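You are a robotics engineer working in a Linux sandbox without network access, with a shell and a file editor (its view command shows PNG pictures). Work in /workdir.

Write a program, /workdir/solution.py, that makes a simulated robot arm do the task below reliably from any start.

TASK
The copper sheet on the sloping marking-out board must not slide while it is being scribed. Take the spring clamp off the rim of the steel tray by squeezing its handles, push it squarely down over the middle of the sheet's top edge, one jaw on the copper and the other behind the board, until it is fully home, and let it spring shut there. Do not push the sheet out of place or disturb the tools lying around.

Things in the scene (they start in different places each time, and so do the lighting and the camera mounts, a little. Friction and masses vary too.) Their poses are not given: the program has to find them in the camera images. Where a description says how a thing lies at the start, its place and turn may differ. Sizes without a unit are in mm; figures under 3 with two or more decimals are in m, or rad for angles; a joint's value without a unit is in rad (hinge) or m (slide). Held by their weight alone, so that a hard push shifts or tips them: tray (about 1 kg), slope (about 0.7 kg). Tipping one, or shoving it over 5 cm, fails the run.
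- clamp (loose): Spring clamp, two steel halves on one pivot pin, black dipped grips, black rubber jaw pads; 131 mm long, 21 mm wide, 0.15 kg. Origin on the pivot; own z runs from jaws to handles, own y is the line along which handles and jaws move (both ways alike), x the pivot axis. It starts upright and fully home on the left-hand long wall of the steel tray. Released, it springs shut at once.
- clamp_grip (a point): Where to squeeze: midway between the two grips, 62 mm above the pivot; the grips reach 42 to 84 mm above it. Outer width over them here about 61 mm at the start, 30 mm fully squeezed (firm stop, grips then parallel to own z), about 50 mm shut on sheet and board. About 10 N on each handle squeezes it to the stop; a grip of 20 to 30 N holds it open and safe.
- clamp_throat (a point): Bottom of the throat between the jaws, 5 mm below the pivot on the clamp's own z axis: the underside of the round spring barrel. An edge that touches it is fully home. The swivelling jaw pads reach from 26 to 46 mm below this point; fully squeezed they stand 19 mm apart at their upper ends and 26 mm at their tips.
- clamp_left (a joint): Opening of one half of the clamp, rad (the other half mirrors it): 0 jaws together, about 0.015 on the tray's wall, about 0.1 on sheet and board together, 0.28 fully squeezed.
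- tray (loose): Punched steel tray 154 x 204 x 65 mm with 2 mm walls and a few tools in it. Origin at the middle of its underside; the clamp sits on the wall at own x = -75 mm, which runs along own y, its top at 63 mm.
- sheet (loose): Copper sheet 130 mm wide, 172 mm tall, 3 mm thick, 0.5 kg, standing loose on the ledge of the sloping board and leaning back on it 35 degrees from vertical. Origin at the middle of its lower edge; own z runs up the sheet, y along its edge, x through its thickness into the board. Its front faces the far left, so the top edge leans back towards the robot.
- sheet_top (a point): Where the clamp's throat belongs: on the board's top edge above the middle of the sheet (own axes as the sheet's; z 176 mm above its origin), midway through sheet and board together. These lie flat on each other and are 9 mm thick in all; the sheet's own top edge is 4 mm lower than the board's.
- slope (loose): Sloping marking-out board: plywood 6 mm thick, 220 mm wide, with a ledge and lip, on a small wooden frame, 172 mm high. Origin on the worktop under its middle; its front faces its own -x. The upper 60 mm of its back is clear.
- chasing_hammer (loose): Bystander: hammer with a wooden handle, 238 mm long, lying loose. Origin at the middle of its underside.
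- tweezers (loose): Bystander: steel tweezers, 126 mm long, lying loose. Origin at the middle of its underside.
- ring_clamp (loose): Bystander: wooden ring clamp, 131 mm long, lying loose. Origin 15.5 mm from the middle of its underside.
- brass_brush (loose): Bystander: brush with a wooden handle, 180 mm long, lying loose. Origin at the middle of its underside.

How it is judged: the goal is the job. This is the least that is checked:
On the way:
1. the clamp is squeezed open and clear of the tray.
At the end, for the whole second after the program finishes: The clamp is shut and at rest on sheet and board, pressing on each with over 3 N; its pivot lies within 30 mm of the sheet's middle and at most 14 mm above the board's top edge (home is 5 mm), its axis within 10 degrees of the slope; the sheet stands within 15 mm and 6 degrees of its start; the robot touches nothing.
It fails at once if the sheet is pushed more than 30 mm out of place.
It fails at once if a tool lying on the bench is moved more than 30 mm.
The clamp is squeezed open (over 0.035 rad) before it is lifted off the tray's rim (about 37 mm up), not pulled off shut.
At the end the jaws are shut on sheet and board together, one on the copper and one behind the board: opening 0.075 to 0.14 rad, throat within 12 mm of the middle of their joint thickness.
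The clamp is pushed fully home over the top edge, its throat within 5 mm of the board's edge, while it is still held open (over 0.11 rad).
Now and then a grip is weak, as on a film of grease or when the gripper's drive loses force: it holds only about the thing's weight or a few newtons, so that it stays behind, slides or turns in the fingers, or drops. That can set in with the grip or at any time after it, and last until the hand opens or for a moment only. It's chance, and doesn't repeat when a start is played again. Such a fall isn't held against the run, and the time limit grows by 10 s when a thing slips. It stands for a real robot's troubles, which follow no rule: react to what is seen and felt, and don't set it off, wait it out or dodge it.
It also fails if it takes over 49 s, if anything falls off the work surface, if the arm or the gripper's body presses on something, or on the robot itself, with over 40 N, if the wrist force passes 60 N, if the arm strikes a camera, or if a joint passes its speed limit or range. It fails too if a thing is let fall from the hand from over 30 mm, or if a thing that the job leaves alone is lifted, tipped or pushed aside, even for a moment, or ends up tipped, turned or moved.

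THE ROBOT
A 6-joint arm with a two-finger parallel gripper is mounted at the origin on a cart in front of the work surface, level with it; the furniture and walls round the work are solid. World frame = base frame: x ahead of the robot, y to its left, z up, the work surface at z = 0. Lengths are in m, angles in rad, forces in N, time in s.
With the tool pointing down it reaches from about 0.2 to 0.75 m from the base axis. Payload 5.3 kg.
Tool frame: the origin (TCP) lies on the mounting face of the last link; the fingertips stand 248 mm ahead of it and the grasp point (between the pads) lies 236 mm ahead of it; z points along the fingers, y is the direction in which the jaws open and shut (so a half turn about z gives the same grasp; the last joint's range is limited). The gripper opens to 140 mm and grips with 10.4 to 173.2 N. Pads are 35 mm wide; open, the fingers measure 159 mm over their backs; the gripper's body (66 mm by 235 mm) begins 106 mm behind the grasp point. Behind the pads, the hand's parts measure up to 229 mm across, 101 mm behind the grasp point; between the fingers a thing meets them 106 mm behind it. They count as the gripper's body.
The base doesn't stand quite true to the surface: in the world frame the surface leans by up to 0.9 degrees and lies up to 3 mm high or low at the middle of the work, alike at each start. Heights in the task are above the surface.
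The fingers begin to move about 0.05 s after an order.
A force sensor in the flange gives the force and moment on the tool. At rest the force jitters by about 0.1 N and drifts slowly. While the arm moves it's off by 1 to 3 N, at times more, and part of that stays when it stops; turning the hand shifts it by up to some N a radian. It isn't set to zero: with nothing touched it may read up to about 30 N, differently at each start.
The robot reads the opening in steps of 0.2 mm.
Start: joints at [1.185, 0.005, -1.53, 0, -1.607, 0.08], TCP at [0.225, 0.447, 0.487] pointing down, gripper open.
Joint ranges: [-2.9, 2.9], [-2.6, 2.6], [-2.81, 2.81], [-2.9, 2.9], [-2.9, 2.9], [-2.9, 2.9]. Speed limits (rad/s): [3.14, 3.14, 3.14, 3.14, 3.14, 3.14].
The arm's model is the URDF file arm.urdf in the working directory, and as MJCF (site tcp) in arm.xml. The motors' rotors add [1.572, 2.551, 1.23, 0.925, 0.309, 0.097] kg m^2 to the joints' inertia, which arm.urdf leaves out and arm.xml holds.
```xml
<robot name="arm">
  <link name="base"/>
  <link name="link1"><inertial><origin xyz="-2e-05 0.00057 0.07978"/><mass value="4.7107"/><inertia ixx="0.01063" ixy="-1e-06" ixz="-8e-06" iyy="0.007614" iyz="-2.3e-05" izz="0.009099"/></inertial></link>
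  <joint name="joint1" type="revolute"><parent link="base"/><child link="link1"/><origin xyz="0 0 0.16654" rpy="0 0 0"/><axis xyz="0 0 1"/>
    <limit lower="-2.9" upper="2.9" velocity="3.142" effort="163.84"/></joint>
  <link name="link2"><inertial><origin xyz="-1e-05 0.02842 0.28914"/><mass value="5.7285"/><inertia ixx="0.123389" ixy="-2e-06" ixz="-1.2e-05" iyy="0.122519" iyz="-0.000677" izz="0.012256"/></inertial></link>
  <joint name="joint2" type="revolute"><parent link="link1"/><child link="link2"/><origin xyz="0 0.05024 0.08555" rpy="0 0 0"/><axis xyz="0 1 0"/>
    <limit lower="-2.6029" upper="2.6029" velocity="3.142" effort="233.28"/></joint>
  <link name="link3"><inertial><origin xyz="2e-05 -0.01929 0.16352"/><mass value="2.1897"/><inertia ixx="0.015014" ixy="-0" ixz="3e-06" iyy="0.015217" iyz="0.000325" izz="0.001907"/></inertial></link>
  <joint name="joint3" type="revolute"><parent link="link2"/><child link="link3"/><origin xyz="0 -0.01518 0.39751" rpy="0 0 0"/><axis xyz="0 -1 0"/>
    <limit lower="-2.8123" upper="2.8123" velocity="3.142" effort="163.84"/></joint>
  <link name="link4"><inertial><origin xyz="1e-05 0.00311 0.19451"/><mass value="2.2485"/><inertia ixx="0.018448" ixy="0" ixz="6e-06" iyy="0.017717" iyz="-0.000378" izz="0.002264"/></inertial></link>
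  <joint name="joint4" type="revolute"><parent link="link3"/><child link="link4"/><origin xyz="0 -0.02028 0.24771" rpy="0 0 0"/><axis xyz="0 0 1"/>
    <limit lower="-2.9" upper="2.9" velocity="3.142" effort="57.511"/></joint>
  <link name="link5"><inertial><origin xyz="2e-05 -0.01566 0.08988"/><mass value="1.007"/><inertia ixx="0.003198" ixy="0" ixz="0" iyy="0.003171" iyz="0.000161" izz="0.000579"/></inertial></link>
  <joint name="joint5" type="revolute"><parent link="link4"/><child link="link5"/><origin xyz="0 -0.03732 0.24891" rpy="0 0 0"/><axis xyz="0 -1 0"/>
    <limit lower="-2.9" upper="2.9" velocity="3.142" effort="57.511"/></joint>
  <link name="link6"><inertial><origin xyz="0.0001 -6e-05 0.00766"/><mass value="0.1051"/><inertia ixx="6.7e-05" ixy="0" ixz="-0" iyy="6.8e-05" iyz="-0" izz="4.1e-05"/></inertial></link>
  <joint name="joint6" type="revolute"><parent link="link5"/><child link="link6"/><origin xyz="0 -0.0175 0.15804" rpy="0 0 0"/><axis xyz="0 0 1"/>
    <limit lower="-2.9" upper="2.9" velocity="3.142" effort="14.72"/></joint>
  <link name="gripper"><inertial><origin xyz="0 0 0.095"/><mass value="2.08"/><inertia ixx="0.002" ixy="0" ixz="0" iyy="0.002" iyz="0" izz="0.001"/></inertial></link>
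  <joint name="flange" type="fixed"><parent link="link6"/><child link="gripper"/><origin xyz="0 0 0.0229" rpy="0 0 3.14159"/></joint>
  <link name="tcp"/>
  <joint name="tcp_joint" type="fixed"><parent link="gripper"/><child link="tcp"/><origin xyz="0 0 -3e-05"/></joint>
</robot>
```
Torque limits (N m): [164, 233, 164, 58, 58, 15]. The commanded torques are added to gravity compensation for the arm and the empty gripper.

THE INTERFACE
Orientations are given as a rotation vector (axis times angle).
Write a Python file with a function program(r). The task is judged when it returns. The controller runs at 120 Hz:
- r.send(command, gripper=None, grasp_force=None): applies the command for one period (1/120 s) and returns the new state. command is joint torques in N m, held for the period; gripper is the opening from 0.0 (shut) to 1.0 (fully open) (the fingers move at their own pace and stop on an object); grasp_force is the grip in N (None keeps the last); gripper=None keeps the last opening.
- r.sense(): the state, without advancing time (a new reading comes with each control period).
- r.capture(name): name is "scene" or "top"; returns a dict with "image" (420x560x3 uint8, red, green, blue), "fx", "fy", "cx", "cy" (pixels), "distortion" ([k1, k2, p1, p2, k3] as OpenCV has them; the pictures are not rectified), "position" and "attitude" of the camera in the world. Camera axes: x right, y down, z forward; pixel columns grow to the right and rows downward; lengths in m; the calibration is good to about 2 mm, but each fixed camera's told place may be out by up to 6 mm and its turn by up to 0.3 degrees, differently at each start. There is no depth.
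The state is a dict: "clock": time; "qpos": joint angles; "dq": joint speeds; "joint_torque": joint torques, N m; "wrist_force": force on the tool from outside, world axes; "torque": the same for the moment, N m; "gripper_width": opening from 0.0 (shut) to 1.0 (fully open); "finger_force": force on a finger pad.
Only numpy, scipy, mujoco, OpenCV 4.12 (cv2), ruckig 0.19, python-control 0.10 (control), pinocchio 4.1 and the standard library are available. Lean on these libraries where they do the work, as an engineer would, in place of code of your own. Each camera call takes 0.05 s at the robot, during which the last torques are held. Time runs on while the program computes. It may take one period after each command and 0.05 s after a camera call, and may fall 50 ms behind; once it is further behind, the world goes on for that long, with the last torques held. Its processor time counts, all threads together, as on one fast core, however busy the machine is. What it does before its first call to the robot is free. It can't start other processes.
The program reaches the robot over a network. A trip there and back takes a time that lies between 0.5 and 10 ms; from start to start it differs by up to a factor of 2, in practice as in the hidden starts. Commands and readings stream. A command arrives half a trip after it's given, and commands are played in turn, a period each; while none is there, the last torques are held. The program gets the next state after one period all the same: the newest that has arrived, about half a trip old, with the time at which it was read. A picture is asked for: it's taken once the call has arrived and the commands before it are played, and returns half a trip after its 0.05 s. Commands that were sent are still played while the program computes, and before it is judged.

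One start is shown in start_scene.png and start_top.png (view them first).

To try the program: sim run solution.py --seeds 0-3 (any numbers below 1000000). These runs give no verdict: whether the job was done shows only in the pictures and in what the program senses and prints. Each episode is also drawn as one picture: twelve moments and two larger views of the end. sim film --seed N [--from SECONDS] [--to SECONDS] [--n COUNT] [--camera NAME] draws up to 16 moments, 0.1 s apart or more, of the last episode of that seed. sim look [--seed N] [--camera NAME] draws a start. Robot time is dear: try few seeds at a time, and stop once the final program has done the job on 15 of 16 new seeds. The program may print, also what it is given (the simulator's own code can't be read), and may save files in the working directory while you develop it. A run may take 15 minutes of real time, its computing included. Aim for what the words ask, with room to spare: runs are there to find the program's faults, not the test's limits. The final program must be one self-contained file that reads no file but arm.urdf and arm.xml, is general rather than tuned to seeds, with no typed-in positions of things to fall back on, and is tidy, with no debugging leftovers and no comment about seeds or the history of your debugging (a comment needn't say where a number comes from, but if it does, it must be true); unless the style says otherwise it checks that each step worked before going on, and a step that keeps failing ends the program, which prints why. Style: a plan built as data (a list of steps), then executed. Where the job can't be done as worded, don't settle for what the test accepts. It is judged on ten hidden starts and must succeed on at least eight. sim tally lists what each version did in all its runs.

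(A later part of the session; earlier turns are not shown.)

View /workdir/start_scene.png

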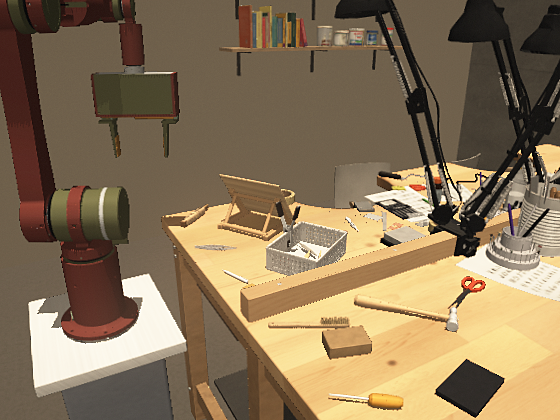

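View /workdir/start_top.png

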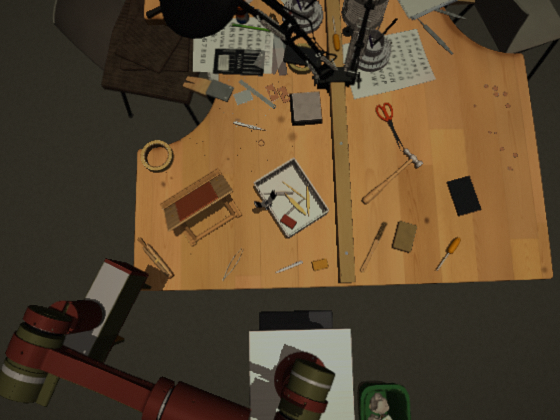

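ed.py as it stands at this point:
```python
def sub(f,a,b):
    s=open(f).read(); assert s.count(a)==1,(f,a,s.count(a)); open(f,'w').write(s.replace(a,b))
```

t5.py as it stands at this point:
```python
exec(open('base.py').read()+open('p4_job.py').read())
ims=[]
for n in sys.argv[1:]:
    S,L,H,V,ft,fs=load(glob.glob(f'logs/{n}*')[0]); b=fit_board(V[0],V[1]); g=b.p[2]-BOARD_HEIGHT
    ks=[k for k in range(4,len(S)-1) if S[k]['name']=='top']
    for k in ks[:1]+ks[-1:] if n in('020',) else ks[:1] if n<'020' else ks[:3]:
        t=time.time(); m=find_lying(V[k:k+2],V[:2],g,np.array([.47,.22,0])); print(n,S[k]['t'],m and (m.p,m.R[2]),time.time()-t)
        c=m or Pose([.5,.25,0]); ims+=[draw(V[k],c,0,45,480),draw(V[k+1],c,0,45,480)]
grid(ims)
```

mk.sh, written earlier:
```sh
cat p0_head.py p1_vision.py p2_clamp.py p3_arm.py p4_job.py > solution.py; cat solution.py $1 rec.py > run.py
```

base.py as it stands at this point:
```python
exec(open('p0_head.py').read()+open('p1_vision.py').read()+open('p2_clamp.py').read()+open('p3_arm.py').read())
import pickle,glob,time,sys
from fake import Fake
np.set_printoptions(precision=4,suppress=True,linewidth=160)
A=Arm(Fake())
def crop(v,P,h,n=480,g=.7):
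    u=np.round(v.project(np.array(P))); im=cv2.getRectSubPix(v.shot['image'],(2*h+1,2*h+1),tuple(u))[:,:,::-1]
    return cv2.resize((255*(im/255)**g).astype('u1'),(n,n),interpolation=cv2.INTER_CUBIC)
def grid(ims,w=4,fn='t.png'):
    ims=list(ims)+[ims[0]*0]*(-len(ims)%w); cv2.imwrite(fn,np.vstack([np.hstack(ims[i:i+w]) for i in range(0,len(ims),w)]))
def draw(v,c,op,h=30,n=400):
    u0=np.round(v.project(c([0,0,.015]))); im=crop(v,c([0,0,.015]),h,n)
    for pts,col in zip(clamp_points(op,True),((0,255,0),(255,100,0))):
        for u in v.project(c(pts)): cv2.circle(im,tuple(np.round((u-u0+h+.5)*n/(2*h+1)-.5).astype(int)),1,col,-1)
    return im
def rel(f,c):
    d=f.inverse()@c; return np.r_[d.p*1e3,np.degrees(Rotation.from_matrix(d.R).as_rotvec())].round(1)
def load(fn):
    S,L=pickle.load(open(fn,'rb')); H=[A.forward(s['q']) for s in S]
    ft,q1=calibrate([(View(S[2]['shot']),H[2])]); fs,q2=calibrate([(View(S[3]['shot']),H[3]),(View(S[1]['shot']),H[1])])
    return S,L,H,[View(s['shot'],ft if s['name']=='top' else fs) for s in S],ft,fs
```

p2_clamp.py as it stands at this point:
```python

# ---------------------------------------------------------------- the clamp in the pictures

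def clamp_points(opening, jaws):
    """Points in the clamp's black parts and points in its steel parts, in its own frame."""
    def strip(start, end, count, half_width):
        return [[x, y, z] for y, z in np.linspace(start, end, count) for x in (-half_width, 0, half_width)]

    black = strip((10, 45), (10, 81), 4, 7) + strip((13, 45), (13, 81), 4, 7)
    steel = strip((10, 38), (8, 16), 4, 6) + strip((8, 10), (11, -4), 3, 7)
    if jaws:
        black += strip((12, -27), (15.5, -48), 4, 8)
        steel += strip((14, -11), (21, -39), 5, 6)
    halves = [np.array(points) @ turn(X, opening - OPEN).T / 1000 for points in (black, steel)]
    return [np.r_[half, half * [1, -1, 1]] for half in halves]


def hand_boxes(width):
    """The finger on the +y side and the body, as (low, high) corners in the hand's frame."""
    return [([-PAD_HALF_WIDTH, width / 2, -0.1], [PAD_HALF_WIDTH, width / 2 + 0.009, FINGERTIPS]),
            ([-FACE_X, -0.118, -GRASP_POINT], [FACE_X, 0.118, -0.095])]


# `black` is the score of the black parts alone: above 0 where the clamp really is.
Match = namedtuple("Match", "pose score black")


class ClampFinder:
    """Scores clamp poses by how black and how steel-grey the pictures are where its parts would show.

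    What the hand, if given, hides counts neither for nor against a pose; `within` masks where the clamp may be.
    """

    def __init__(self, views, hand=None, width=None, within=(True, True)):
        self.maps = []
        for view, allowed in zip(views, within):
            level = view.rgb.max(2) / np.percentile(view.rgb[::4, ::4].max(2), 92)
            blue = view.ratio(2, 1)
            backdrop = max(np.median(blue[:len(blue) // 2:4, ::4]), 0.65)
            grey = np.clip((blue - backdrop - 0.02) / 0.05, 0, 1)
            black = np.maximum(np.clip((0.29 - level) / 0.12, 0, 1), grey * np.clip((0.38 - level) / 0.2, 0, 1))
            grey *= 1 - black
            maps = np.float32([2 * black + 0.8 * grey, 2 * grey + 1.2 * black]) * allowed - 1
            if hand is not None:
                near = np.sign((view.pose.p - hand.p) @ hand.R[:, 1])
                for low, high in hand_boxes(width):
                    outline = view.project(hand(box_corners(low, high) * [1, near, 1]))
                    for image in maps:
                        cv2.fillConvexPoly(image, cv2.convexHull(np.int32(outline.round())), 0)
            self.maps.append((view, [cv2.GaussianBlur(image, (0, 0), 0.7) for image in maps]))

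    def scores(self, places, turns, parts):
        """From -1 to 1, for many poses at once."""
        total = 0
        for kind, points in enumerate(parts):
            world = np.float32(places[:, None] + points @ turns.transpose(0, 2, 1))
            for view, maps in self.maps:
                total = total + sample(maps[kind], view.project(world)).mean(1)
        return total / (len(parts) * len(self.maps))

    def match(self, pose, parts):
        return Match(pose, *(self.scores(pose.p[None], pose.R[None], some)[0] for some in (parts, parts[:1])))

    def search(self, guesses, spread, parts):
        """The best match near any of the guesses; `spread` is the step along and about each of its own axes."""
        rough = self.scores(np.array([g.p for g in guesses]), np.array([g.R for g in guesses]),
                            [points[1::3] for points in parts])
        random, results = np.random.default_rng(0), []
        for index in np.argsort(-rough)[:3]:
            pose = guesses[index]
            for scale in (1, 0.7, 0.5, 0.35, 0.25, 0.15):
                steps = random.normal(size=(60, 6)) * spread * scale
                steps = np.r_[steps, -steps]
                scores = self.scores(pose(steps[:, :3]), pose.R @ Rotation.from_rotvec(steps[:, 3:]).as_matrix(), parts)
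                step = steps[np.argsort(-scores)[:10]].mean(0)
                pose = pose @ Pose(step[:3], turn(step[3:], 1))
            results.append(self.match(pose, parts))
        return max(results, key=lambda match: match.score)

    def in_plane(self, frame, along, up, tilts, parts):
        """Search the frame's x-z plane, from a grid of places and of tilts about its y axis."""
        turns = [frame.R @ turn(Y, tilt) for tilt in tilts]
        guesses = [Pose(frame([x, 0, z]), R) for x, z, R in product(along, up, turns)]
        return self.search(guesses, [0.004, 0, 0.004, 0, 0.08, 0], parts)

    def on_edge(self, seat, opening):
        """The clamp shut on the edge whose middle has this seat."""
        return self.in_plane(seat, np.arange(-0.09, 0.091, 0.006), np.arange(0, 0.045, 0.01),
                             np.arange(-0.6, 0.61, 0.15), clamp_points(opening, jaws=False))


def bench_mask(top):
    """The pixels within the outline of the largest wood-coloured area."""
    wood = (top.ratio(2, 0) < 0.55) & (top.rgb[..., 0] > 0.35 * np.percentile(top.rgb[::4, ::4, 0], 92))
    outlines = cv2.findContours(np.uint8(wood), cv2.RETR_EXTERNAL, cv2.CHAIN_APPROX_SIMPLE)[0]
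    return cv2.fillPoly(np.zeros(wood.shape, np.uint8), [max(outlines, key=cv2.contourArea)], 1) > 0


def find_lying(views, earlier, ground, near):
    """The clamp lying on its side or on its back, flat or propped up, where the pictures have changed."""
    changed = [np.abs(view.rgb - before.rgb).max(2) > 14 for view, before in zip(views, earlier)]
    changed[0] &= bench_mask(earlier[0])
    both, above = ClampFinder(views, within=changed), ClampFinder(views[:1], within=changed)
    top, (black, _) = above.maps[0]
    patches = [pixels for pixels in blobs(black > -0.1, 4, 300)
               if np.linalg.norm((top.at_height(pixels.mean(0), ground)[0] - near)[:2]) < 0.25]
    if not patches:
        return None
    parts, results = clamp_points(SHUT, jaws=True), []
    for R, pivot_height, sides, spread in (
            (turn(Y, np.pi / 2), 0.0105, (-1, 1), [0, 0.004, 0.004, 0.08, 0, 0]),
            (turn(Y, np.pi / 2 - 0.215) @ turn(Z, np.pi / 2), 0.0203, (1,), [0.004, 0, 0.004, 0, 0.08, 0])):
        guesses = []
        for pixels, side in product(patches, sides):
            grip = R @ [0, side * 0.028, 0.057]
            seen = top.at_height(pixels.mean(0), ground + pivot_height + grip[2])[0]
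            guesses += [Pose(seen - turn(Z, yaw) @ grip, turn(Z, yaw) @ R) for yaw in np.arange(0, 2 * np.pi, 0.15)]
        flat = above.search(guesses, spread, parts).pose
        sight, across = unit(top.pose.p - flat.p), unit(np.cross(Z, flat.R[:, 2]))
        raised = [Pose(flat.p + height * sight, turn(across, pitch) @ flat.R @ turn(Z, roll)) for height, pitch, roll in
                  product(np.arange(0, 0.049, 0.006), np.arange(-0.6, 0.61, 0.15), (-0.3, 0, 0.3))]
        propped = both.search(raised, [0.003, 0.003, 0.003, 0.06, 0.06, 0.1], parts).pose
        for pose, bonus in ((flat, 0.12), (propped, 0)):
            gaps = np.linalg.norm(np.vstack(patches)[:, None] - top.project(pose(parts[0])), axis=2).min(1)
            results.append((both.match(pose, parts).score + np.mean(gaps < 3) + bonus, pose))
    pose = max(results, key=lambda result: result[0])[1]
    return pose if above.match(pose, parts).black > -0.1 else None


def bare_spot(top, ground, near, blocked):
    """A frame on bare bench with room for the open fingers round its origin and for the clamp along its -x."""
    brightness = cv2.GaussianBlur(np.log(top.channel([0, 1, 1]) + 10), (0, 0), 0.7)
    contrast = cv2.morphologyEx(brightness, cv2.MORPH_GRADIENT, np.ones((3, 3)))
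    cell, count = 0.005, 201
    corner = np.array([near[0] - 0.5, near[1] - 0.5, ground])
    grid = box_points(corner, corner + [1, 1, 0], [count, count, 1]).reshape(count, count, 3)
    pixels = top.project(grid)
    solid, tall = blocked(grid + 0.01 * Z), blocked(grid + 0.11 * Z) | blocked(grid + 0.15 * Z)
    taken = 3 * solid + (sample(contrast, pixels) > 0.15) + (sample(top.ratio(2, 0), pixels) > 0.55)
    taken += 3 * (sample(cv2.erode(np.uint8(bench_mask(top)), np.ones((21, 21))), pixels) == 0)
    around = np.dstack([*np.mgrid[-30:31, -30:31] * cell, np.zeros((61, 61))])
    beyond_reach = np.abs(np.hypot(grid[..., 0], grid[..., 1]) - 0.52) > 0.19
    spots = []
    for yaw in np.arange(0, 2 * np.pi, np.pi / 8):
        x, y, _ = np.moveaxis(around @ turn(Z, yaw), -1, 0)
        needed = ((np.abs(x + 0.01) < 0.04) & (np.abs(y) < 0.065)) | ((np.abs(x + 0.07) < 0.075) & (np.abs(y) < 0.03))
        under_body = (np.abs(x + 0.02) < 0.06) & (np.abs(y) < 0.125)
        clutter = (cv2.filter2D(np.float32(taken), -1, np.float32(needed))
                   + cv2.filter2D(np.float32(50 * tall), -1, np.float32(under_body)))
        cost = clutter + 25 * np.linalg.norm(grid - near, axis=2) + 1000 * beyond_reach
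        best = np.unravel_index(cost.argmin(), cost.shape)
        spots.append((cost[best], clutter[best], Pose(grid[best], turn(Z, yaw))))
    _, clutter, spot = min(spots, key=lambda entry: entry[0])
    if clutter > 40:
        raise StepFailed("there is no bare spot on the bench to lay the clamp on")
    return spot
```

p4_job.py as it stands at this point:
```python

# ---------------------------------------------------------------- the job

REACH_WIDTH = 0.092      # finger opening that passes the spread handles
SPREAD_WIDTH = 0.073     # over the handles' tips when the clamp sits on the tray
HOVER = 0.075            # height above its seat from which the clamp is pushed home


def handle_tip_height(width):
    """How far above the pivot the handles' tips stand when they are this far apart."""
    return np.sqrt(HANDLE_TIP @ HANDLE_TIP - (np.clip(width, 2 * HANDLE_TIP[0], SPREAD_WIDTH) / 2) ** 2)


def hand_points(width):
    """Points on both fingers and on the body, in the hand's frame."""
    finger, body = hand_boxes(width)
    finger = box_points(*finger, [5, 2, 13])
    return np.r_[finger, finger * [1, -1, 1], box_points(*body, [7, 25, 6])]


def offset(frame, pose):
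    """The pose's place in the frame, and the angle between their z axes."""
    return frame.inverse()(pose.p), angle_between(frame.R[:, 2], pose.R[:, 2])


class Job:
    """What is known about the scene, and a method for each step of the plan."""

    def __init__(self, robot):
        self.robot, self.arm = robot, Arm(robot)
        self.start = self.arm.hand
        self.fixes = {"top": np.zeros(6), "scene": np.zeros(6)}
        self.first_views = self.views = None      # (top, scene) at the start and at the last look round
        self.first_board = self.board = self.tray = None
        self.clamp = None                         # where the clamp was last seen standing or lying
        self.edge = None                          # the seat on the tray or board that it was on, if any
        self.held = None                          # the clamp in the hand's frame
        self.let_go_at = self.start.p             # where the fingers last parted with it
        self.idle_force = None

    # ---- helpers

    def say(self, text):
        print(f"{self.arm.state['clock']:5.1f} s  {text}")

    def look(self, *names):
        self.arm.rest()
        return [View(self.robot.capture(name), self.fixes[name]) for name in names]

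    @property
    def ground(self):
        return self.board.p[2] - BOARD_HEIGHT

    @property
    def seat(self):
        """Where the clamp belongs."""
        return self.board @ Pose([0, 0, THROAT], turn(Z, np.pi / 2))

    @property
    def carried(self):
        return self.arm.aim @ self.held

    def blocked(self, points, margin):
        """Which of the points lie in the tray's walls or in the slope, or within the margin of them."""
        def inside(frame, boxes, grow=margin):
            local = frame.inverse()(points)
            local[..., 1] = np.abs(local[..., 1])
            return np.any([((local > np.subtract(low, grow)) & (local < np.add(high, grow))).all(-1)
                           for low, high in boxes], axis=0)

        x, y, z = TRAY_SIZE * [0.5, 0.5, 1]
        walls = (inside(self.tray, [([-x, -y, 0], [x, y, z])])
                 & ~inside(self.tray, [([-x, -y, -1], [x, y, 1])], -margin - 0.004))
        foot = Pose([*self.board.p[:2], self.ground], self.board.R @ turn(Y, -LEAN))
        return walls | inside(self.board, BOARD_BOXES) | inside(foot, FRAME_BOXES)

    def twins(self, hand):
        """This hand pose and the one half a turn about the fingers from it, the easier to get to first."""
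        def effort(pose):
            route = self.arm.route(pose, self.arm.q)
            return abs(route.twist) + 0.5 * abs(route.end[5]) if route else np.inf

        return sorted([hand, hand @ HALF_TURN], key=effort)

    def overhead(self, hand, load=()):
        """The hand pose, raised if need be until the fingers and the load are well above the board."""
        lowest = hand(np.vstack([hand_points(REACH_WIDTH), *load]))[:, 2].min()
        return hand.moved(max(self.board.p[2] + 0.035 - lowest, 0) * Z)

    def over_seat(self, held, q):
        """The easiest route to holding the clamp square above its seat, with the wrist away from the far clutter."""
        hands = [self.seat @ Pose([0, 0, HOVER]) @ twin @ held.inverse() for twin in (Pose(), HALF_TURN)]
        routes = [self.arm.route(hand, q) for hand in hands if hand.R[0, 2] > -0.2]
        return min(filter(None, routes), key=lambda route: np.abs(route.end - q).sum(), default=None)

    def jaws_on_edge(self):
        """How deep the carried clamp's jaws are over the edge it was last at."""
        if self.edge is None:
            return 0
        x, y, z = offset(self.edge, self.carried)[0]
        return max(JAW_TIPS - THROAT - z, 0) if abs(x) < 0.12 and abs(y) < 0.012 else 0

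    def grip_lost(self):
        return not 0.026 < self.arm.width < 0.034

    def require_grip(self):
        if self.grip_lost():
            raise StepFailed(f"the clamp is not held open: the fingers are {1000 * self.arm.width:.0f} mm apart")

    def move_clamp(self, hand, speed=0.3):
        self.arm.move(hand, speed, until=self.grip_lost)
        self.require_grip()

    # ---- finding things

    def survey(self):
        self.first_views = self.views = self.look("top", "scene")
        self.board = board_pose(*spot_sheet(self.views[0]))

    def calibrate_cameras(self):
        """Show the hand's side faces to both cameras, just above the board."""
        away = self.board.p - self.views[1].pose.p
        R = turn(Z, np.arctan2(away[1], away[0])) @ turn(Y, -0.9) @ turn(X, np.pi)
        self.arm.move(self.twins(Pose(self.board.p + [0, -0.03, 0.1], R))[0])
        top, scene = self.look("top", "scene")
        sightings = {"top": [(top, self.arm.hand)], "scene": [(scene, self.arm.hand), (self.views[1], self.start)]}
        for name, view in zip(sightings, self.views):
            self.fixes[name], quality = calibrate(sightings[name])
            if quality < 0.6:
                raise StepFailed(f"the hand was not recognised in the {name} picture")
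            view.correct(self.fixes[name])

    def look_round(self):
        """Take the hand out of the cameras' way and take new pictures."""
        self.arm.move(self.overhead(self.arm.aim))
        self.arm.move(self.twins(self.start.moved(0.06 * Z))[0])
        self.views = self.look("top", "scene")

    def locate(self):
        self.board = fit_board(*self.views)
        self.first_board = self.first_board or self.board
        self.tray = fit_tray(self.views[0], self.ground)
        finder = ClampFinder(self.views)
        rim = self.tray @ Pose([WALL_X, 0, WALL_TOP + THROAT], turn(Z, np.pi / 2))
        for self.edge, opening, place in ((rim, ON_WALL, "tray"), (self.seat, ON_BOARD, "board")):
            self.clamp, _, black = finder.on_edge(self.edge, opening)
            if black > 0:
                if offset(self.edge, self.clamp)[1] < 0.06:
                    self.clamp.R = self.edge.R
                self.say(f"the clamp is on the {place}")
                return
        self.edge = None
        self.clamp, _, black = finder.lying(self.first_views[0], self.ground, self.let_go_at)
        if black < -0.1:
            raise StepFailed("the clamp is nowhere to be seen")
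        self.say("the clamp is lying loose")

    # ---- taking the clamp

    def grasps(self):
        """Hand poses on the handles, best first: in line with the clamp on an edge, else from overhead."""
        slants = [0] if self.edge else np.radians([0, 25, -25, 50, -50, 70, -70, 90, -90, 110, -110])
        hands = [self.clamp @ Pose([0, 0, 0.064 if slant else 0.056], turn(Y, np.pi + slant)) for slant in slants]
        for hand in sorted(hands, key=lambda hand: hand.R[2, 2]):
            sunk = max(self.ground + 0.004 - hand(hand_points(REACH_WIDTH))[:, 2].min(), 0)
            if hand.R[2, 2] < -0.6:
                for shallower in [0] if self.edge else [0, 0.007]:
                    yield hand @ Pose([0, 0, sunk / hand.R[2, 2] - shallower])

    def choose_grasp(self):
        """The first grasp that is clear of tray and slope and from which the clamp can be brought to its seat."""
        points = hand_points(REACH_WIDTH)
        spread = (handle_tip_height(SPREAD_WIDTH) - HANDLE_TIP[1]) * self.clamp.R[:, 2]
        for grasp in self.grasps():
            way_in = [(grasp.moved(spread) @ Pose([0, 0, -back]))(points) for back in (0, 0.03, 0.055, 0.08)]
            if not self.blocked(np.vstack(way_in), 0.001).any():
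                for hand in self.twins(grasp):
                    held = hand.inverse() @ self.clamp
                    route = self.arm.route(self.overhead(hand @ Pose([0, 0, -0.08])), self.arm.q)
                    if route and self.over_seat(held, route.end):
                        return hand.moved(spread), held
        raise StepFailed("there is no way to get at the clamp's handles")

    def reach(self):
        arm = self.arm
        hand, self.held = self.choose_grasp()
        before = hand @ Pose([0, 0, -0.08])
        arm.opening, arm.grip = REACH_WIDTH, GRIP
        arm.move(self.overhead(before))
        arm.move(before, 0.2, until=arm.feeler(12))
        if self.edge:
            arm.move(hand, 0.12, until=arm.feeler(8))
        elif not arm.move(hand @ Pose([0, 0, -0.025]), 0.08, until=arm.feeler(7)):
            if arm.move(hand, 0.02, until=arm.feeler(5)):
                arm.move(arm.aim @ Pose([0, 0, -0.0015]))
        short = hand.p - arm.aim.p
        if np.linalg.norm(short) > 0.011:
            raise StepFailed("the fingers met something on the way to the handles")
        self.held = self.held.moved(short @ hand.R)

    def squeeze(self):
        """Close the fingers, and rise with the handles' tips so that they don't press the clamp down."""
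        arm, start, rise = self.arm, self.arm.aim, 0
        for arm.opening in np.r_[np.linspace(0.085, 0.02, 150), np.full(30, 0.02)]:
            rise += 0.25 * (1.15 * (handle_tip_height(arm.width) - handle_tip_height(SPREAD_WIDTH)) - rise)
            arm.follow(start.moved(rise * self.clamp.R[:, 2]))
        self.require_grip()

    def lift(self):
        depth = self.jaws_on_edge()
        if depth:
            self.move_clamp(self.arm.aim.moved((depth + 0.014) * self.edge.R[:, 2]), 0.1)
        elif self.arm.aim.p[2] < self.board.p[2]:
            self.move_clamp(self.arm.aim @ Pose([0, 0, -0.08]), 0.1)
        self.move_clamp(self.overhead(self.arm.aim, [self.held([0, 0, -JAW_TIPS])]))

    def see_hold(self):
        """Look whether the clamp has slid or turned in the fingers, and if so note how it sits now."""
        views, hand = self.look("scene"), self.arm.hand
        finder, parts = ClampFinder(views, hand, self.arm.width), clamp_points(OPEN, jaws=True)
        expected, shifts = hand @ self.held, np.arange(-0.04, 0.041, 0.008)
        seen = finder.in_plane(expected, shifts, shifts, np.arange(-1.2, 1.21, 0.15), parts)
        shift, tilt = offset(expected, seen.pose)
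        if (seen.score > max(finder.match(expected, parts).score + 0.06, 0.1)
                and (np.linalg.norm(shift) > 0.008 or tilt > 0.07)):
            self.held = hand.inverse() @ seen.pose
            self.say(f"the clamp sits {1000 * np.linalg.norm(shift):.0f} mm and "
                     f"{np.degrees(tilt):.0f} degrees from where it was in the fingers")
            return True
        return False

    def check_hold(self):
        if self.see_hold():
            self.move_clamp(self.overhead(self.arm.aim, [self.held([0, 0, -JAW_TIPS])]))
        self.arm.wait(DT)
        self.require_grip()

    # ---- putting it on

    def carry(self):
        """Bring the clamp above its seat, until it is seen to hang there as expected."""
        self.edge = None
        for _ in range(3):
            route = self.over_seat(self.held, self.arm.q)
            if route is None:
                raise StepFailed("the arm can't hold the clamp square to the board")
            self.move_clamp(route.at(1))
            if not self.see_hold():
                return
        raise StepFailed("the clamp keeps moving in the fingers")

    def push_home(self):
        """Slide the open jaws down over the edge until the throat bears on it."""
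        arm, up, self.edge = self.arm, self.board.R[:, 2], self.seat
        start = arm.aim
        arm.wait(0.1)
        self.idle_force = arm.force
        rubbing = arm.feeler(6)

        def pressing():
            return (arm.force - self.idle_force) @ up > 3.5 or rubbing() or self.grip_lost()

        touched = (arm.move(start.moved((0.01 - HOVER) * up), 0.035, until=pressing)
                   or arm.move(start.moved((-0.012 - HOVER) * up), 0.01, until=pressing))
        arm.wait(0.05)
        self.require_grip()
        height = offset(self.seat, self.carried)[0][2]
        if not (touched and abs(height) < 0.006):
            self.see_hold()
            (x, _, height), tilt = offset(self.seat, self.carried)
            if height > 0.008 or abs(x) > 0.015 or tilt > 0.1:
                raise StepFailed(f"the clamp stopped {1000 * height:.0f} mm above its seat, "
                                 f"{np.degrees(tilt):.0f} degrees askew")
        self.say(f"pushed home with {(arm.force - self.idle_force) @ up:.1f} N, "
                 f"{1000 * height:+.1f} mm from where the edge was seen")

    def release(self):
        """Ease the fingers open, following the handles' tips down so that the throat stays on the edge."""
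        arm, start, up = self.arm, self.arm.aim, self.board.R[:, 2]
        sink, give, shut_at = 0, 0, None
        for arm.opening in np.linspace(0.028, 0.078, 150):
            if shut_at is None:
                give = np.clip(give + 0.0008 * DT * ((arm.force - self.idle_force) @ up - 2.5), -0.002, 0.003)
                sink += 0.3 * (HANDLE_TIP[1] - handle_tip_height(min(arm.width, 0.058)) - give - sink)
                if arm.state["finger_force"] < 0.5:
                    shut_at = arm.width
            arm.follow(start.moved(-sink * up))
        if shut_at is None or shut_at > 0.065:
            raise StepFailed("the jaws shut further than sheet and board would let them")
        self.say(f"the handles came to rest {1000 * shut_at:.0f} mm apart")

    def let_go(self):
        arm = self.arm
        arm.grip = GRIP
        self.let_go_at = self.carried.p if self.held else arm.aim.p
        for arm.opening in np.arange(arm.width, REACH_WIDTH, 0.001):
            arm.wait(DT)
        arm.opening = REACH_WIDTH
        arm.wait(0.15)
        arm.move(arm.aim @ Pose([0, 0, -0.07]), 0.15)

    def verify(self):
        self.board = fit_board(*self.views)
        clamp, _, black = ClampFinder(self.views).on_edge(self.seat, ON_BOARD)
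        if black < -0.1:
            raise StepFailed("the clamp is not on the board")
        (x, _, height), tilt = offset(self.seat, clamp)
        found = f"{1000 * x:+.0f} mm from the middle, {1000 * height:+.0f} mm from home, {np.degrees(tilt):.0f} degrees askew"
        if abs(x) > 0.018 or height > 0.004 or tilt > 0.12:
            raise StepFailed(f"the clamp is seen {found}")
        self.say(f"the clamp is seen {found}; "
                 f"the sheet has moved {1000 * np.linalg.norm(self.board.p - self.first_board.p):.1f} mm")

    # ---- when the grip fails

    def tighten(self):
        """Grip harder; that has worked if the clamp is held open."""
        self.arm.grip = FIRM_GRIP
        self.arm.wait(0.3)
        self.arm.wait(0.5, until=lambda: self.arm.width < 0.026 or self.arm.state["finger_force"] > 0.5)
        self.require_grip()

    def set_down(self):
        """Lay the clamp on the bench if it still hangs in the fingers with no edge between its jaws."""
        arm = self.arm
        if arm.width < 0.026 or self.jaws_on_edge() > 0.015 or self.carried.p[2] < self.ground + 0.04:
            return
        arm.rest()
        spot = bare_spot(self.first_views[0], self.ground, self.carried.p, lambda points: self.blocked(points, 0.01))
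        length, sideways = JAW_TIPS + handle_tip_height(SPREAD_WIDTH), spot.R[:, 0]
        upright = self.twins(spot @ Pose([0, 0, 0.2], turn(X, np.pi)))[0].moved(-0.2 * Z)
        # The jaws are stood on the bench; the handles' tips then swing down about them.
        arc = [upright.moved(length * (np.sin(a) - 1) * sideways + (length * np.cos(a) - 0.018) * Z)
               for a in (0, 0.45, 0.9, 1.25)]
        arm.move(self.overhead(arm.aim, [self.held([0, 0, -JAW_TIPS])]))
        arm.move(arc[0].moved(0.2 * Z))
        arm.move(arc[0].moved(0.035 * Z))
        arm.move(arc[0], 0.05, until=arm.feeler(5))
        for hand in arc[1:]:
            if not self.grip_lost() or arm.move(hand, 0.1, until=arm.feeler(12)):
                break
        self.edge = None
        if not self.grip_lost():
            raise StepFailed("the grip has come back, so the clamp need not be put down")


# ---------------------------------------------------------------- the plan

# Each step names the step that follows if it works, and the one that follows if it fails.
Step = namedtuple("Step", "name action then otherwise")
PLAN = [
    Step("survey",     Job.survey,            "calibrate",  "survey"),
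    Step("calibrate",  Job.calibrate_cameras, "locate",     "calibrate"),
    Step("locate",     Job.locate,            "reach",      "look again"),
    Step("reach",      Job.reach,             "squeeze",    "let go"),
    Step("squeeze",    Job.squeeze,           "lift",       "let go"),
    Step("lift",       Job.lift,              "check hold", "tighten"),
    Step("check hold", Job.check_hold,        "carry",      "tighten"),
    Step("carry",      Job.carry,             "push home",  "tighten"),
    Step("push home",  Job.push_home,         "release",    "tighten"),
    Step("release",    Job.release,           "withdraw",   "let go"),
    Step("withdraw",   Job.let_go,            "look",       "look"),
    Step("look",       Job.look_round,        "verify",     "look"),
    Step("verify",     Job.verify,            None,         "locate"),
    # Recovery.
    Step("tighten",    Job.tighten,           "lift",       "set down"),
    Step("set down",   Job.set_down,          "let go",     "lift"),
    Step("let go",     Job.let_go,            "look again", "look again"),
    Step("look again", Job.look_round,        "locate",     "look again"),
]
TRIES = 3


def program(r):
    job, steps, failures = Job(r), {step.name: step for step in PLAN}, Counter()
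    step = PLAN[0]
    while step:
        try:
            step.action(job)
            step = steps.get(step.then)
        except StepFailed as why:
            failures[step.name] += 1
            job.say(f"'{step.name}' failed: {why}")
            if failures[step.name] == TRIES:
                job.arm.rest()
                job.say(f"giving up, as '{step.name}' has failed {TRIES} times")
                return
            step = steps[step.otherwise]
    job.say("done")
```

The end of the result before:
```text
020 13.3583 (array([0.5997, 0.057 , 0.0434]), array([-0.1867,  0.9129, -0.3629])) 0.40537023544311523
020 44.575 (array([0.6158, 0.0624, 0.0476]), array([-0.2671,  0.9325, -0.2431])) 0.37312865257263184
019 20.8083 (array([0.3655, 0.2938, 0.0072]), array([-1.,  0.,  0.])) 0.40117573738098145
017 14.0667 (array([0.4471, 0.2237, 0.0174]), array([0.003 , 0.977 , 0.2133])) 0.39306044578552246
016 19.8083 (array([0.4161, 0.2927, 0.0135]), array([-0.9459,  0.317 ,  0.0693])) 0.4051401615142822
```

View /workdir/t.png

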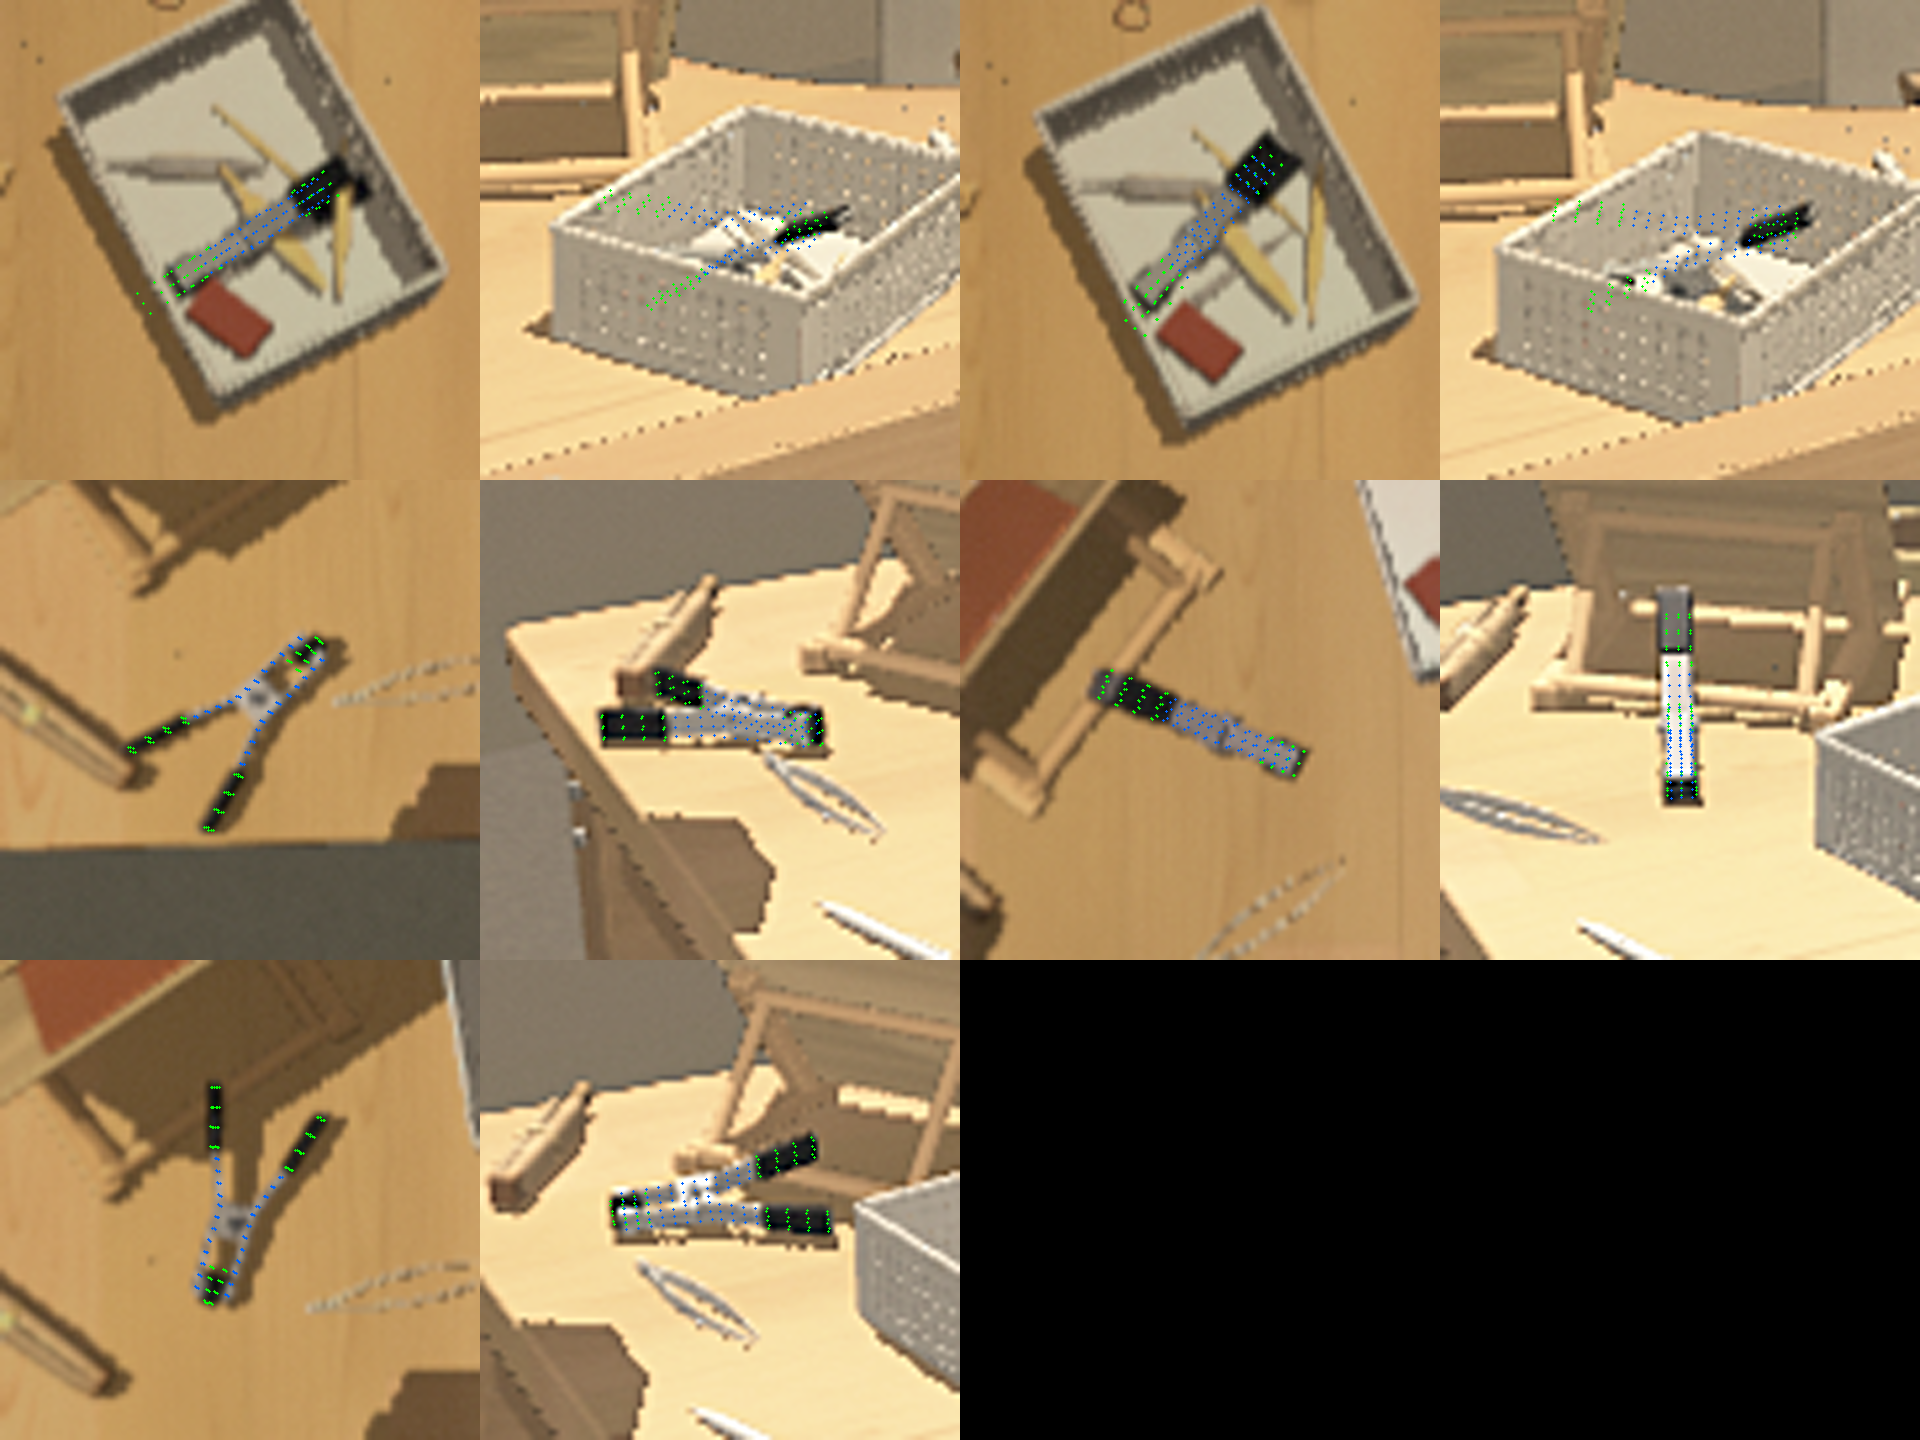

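```bash
cd /workdir; python - <<'E'
from ed import sub
sub('p2_clamp.py','''    parts, results = clamp_points(SHUT, jaws=True), []
    for R, pivot_height, sides, spread in (
            (turn(Y, np.pi / 2), 0.0105, (-1, 1), [0, 0.004, 0.004, 0.08, 0, 0]),
            (turn(Y, np.pi / 2 - 0.215) @ turn(Z, np.pi / 2), 0.0203, (1,), [0.004, 0, 0.004, 0, 0.08, 0])):
''','''    whole, handles, results = clamp_points(SHUT, jaws=True), clamp_points(SHUT, jaws=False), []
    on_side = turn(Y, np.pi / 2), 0.0105, (-1, 1), whole, [0, 0.004, 0.004, 0.08, 0, 0]
    on_back = turn(Y, np.pi / 2 - 0.215) @ turn(Z, np.pi / 2), 0.0203, (1,), handles, [0.004, 0, 0.004, 0, 0.08, 0]
    for R, pivot_height, sides, parts, spread in (on_side, on_back):
''')
sub('p2_clamp.py','top.project(pose(parts[0]))','top.project(pose(whole[0]))')
sub('p2_clamp.py','above.match(pose, parts).black','above.match(pose, handles).black')
sub('p2_clamp.py','(np.abs(y) < 0.125)','(np.abs(y) < 0.145)')
sub('p4_job.py','''        self.clamp, _, black = finder.lying(self.first_views[0], self.ground, self.let_go_at)
        if black < -0.1:
''','''        self.clamp = find_lying(self.views, self.first_views, self.ground, self.let_go_at)
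        if self.clamp is None:
''')
sub('p4_job.py','self.say("the clamp is lying loose")','''self.say(f"the clamp is lying on its {'back' if self.on_its_back() else 'side'}")''')
s=open('p4_job.py').read()
a=s.index("    def grasps(self)"); b=s.index("    def squeeze(self)")
s=s[:a]+'''    def clear_grasps(self, hands, width):
        """Those of the hand poses, most upright first, that can be come at without meeting bench, tray or slope."""
        points = hand_points(width)
        for hand in sorted((hand for hand in hands if hand.R[2, 2] < -0.6), key=lambda hand: hand.R[2, 2]):
            sunk = max(self.ground + 0.004 - hand(points)[:, 2].min(), 0)
            for shallower in [0] if self.edge else [0, 0.007]:
                grasp = hand @ Pose([0, 0, sunk / hand.R[2, 2] - shallower])
                way_in = [(grasp @ Pose([0, 0, -back]))(points) for back in (0, 0.03, 0.055, 0.08)]
                if not self.blocked(np.vstack(way_in), 0.001).any():
                    yield from self.twins(grasp)

    def approach(self, hand, width):
        """Bring the open fingers to this pose along their own axis; if it is near the bench, feel the way."""
        arm, before = self.arm, hand @ Pose([0, 0, -0.08])
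        arm.opening, arm.grip = width, GRIP
        arm.move(self.overhead(before))
        stopped = arm.move(before, 0.2, until=arm.feeler(12))
        if self.edge:
            stopped or arm.move(hand, 0.12, until=arm.feeler(8))
        elif not (stopped or arm.move(hand @ Pose([0, 0, -0.022]), 0.08, until=arm.feeler(7))):
            if arm.move(hand, 0.025, until=arm.feeler(5)):
                arm.move(arm.aim @ Pose([0, 0, -0.0015]))
        if np.linalg.norm(hand.p - arm.aim.p) > 0.011:
            raise StepFailed("the fingers met something on the way to the clamp")

    def choose_grasp(self):
        """A grasp on the handles, in line with the clamp or slanted, from which it can be brought to its seat."""
        slants = [0] if self.edge else np.radians([0, 25, -25, 50, -50, 70, -70, 90, -90, 110, -110])
        hands = [self.clamp @ Pose([0, 0, 0.057 if slant else 0.049], turn(Y, np.pi + slant)) for slant in slants]
        for self.grasp in self.clear_grasps(hands, REACH_WIDTH):
            route = self.arm.route(self.overhead(self.grasp @ Pose([0, 0, -0.08])), self.arm.q)
            if route and self.over_seat(self.grasp.inverse() @ self.clamp, route.end):
                return
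        raise StepFailed("the handles can't be squeezed where they are")

    def reach(self):
        self.approach(self.grasp, REACH_WIDTH)

'''+s[b:]
s=s.replace('''        arm, start, rise = self.arm, self.arm.aim, 0
        for arm.opening in np.r_[np.linspace(0.085, 0.02, 150), np.full(30, 0.02)]:
            rise += 0.25 * (1.15 * (handle_tip_height(arm.width) - handle_tip_height(SPREAD_WIDTH)) - rise)
            arm.follow(start.moved(rise * self.clamp.R[:, 2]))
''','''        arm, start, up = self.arm, self.arm.aim, self.clamp.R[:, 2]
        rise, spread = 0, handle_tip_height(SPREAD_WIDTH)
        self.held = start.moved((HANDLE_TIP[1] - spread) * up).inverse() @ self.clamp
        for arm.opening in np.r_[np.linspace(0.085, 0.02, 150), np.full(30, 0.02)]:
            rise += 0.25 * (1.15 * (handle_tip_height(arm.width) - spread) - rise)
            arm.follow(start.moved(rise * up))
''')
s=s.replace('''            stopped or arm.move(hand, 0.12, until=arm.feeler(8))
''','''            if not stopped:
                arm.move(hand, 0.12, until=arm.feeler(8))
''')
s=s.replace('''        self.held = None                          # the clamp in the hand's frame
''','''        self.grasp = None                         # the hand pose chosen to take it
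        self.held = None                          # the clamp in the hand's frame
''')
s=s.replace('''    def grip_lost(self):''','''    def on_its_back(self):
        return abs(self.clamp.R[2, 1]) > 0.7

    def grip_lost(self):''')
s=s.replace("self.let_go_at = self.carried.p if self.held else arm.aim.p","self.let_go_at = arm.aim([0, 0, 0.03])")
a=s.index("    def set_down(self)"); b=s.index("# ---------------------------------------------------------------- the plan")
s=s[:a]+'''    def find_bare_spot(self):
        self.arm.rest()
        return bare_spot(self.first_views[0], self.ground, self.arm.aim.p, lambda points: self.blocked(points, 0.01))

    def set_down(self):
        """Lay the clamp on the bench if it still hangs in the fingers with no edge between its jaws."""
        arm = self.arm
        if arm.width < 0.026 or self.jaws_on_edge() > 0.015 or self.carried.p[2] < self.ground + 0.04:
            return
        self.edge, spot, length = None, self.find_bare_spot(), 0.122
        upright = self.twins(spot @ Pose([0, 0, 0.2], turn(X, np.pi)))[0].moved(-0.2 * Z)
        # The jaws are stood on the bench; the handles' tips then swing down about them.
        arc = [upright.moved(length * (np.sin(a) - 1) * spot.R[:, 0] + (length * np.cos(a) - 0.021) * Z)
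               for a in (0, 0.45, 0.85, 1.22)]
        arm.move(self.overhead(arm.aim, [self.held([0, 0, -JAW_TIPS])]))
        arm.move(arc[0].moved(0.2 * Z))
        arm.move(arc[0].moved(0.035 * Z))
        arm.move(arc[0], 0.05, until=arm.feeler(5))
        for hand in arc[1:]:
            if not self.grip_lost() or arm.move(hand, 0.1, until=arm.feeler(15)):
                break
        if not self.grip_lost():
            raise StepFailed("the grip has come back, so the clamp need not be put down")

    def pinch(self):
        """Take a badly lying clamp by its middle."""
        if self.edge:
            raise StepFailed("the clamp is still clipped on")
        arm, along = self.arm, self.clamp.R[:, 2]
        middle = Pose(self.clamp([0, 0, 0.01 if self.on_its_back() else -0.008]), turn(Z, np.arctan2(along[1], along[0])))
        hands = [middle @ Pose(R=turn(Y, np.pi + slant)) for slant in (0, 0.35, -0.35, 0.7, -0.7)]
        hand = next(self.clear_grasps(hands, PINCH_WIDTH), None)
        if hand is None:
            raise StepFailed("there is no room for the fingers round the clamp")
        self.approach(hand, PINCH_WIDTH)
        for arm.opening in np.r_[np.linspace(PINCH_WIDTH, 0.008, 60), np.full(25, 0.008)]:
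            arm.wait(DT)
        if arm.width < 0.012:
            raise StepFailed("the fingers shut on nothing")
        self.held = arm.aim.inverse() @ self.clamp

    def lay_out(self):
        """Put the pinched clamp on bare bench and, if it stands on its back, nudge it over on to its side."""
        arm, along = self.arm, self.clamp.R[:, 2]
        R = turn(Z, -np.arctan2(along[1], along[0])) @ arm.aim.R
        arm.move(arm.aim @ Pose([0, 0, -0.08]), 0.15)
        arm.move(self.overhead(arm.aim).moved(0.03 * Z))
        spot, aside = self.find_bare_spot(), 0.028 * self.on_its_back()
        hand = spot @ Pose([-0.06, -aside, 0.02], R)
        if not arm.route(hand.moved(0.22 * Z), arm.q):
            spot = spot @ Pose([-0.06, 0, 0]) @ HALF_TURN
            hand = spot @ Pose([-0.06, -aside, 0.02], R)
        arm.move(hand.moved(0.22 * Z))
        arm.move(hand.moved(0.035 * Z))
        if arm.width < 0.012:
            raise StepFailed("the clamp has slipped out")
        arm.move(hand, 0.035, until=arm.feeler(3.5))
        arm.opening = 0.07
        arm.wait(0.3)
        if self.on_its_back():
            beside = Pose(spot([0, -aside, 0.047]), hand.R)
            arm.move(beside)
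            arm.move(beside.moved(0.056 * spot.R[:, 1]), 0.1, until=arm.feeler(8))


'''+s[b:]
s=s.replace('''SPREAD_WIDTH = 0.073''','''PINCH_WIDTH = 0.05       # finger opening that passes the clamp's middle
SPREAD_WIDTH = 0.073''')
a=s.index("PLAN = ["); b=s.index("TRIES = 3")
s=s[:a]+'''PLAN = [
    Step("survey",       Job.survey,            "calibrate",    "survey"),
    Step("calibrate",    Job.calibrate_cameras, "locate",       "calibrate"),
    Step("locate",       Job.locate,            "choose grasp", "look again"),
    Step("choose grasp", Job.choose_grasp,      "reach",        "pinch"),
    Step("reach",        Job.reach,             "squeeze",      "let go"),
    Step("squeeze",      Job.squeeze,           "lift",         "let go"),
    Step("lift",         Job.lift,              "check hold",   "tighten"),
    Step("check hold",   Job.check_hold,        "carry",        "tighten"),
    Step("carry",        Job.carry,             "push home",    "tighten"),
    Step("push home",    Job.push_home,         "release",      "tighten"),
    Step("release",      Job.release,           "withdraw",     "let go"),
    Step("withdraw",     Job.let_go,            "look",         "look"),
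    Step("look",         Job.look_round,        "verify",       "look"),
    Step("verify",       Job.verify,            None,           "locate"),
    # Recovery.
    Step("tighten",      Job.tighten,           "lift",         "set down"),
    Step("set down",     Job.set_down,          "let go",       "lift"),
    Step("pinch",        Job.pinch,             "lay out",      "let go"),
    Step("lay out",      Job.lay_out,           "let go",       "let go"),
    Step("let go",       Job.let_go,            "look again",   "look again"),
    Step("look again",   Job.look_round,        "locate",       "look again"),
]
'''+s[b:]
s=s.replace('''        for arm.opening in np.arange(arm.width, REACH_WIDTH, 0.001):
            arm.wait(DT)
        arm.opening = REACH_WIDTH
''','''        if arm.state["finger_force"] > 0.2:
            for arm.opening in np.arange(arm.width, REACH_WIDTH, 0.001):
                arm.wait(DT)
''')
s=s.replace('''        if shut_at is None or shut_at > 0.065:''','''        arm.opening = REACH_WIDTH
        if shut_at is None or shut_at > 0.065:''')
open('p4_job.py','w').write(s)
E
python t5.py 020 019 017 016
cat > modes.txt <<'E'
{289233:('drop early',1.6,.35,.09),275785:('weak in carry',2.8,99,.071),290985:('drop',2.9,.35,.09),291390:('drop',2.6,.35,.09)}
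E
sh mk.sh inj.py; time sim run run.py --seeds 1-4 | grep -v -e printed
```

```text
020 13.3583 None 0.3495056629180908
020 44.575 None 0.3375263214111328
019 20.8083 (array([0.3655, 0.2938, 0.0072]), array([-1.,  0.,  0.])) 0.364595890045166
017 14.0667 (array([0.4447, 0.2179, 0.0162]), array([-0.0287,  0.977 ,  0.2114])) 0.3426802158355713
016 19.8083 (array([0.4161, 0.2927, 0.0135]), array([-0.9459,  0.317 ,  0.0693])) 0.38429856300354004
seed 1: stopped at 49.00 s: out of time (49.0 s, 2.83 s of it while the program computed)
  peaks (forces smoothed over 0.04 s; joint_speed as a share of its limit): {'wrist_N': 6.91, 'joint_speed': 0.53}
    289233 ('drop early', 1.6, 0.35, 0.09)
      2.3 s  the clamp is on the tray
      9.3 s  'lift' failed: the clamp is not held open: the fingers are 82 mm apart
      9.8 s  'tighten' failed: the clamp is not held open: the fingers are 25 mm apart
     13.0 s  the clamp is lying on its back
     13.0 s  'choose grasp' failed: the handles can't be squeezed where they are
     32.4 s  the clamp is lying on its side
     44.2 s  the clamp sits 9 mm and 1 degrees from where it was in the fingers
     48.6 s  pushed home with 6.0 N, -5.3 mm from where the edge was seen
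    logs/023_289233.pkl
seed 2: ran (46.89 s, 1.89 s of it while the program computed)
  peaks (forces smoothed over 0.04 s; joint_speed as a share of its limit): {'wrist_N': 8.66, 'joint_speed': 0.55}
    275785 ('weak in carry', 2.8, 99, 0.071)
      2.2 s  the clamp is on the tray
     10.1 s  'carry' failed: the clamp is not held open: the fingers are 69 mm apart
     10.4 s  'tighten' failed: the clamp is not held open: the fingers are 71 mm apart
     23.4 s  the clamp is lying on its side
     40.0 s  pushed home with 4.2 N, +0.6 mm from where the edge was seen
     41.3 s  the handles came to rest 58 mm apart
     45.3 s  the clamp is seen -6 mm from the middle, -4 mm from home, 3 degrees askew; the sheet has moved 0.2 mm
     45.3 s  done
    logs/022_275785.pkl
seed 3: stopped at 49.00 s: out of time (49.0 s, 2.18 s of it while the program computed)
  peaks (forces smoothed over 0.04 s; joint_speed as a share of its limit): {'wrist_N': 5.61, 'joint_speed': 0.57}
    290985 ('drop', 2.9, 0.35, 0.09)
      2.1 s  the clamp is on the tray
     10.1 s  'carry' failed: the clamp is not held open: the fingers are 87 mm apart
     10.4 s  'tighten' failed: the clamp is not held open: the fingers are 25 mm apart
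     13.3 s  the clamp is lying on its back
     13.3 s  'choose grasp' failed: the handles can't be squeezed where they are
     30.4 s  the clamp is lying on its side
     43.4 s  the clamp sits 8 mm and 3 degrees from where it was in the fingers
     47.7 s  pushed home with 5.9 N, -3.7 mm from where the edge was seen
     49.0 s  the handles came to rest 59 mm apart
    logs/024_290985.pkl
seed 4: ran (34.27 s, 3.99 s of it while the program computed)
  peaks (forces smoothed over 0.04 s; joint_speed as a share of its limit): {'wrist_N': 4.09, 'joint_speed': 0.54}
    291390 ('drop', 2.6, 0.35, 0.09)
      2.2 s  the clamp is on the tray
     10.3 s  'carry' failed: the clamp is not held open: the fingers are 84 mm apart
     10.7 s  'tighten' failed: the clamp is not held open: the fingers are 25 mm apart
     13.7 s  the clamp is lying on its side
     13.7 s  'choose grasp' failed: the handles can't be squeezed where they are
     30.4 s  'locate' failed: the clamp is nowhere to be seen
     31.2 s  'locate' failed: the clamp is nowhere to be seen
     32.1 s  'locate' failed: the clamp is nowhere to be seen
     33.0 s  giving up, as 'locate' has failed 3 times
    logs/021_291390.pkl
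seed 1 drawn, picture: /workdir/pics/film_35_1.png
seed 2 drawn, picture: /workdir/pics/film_35_2.png
seed 3 drawn, picture: /workdir/pics/film_35_3.png
seed 4 drawn, picture: /workdir/pics/film_35_4.png
4 run

real	2m17.309s
user	0m0.027s
sys	0m0.022s
```

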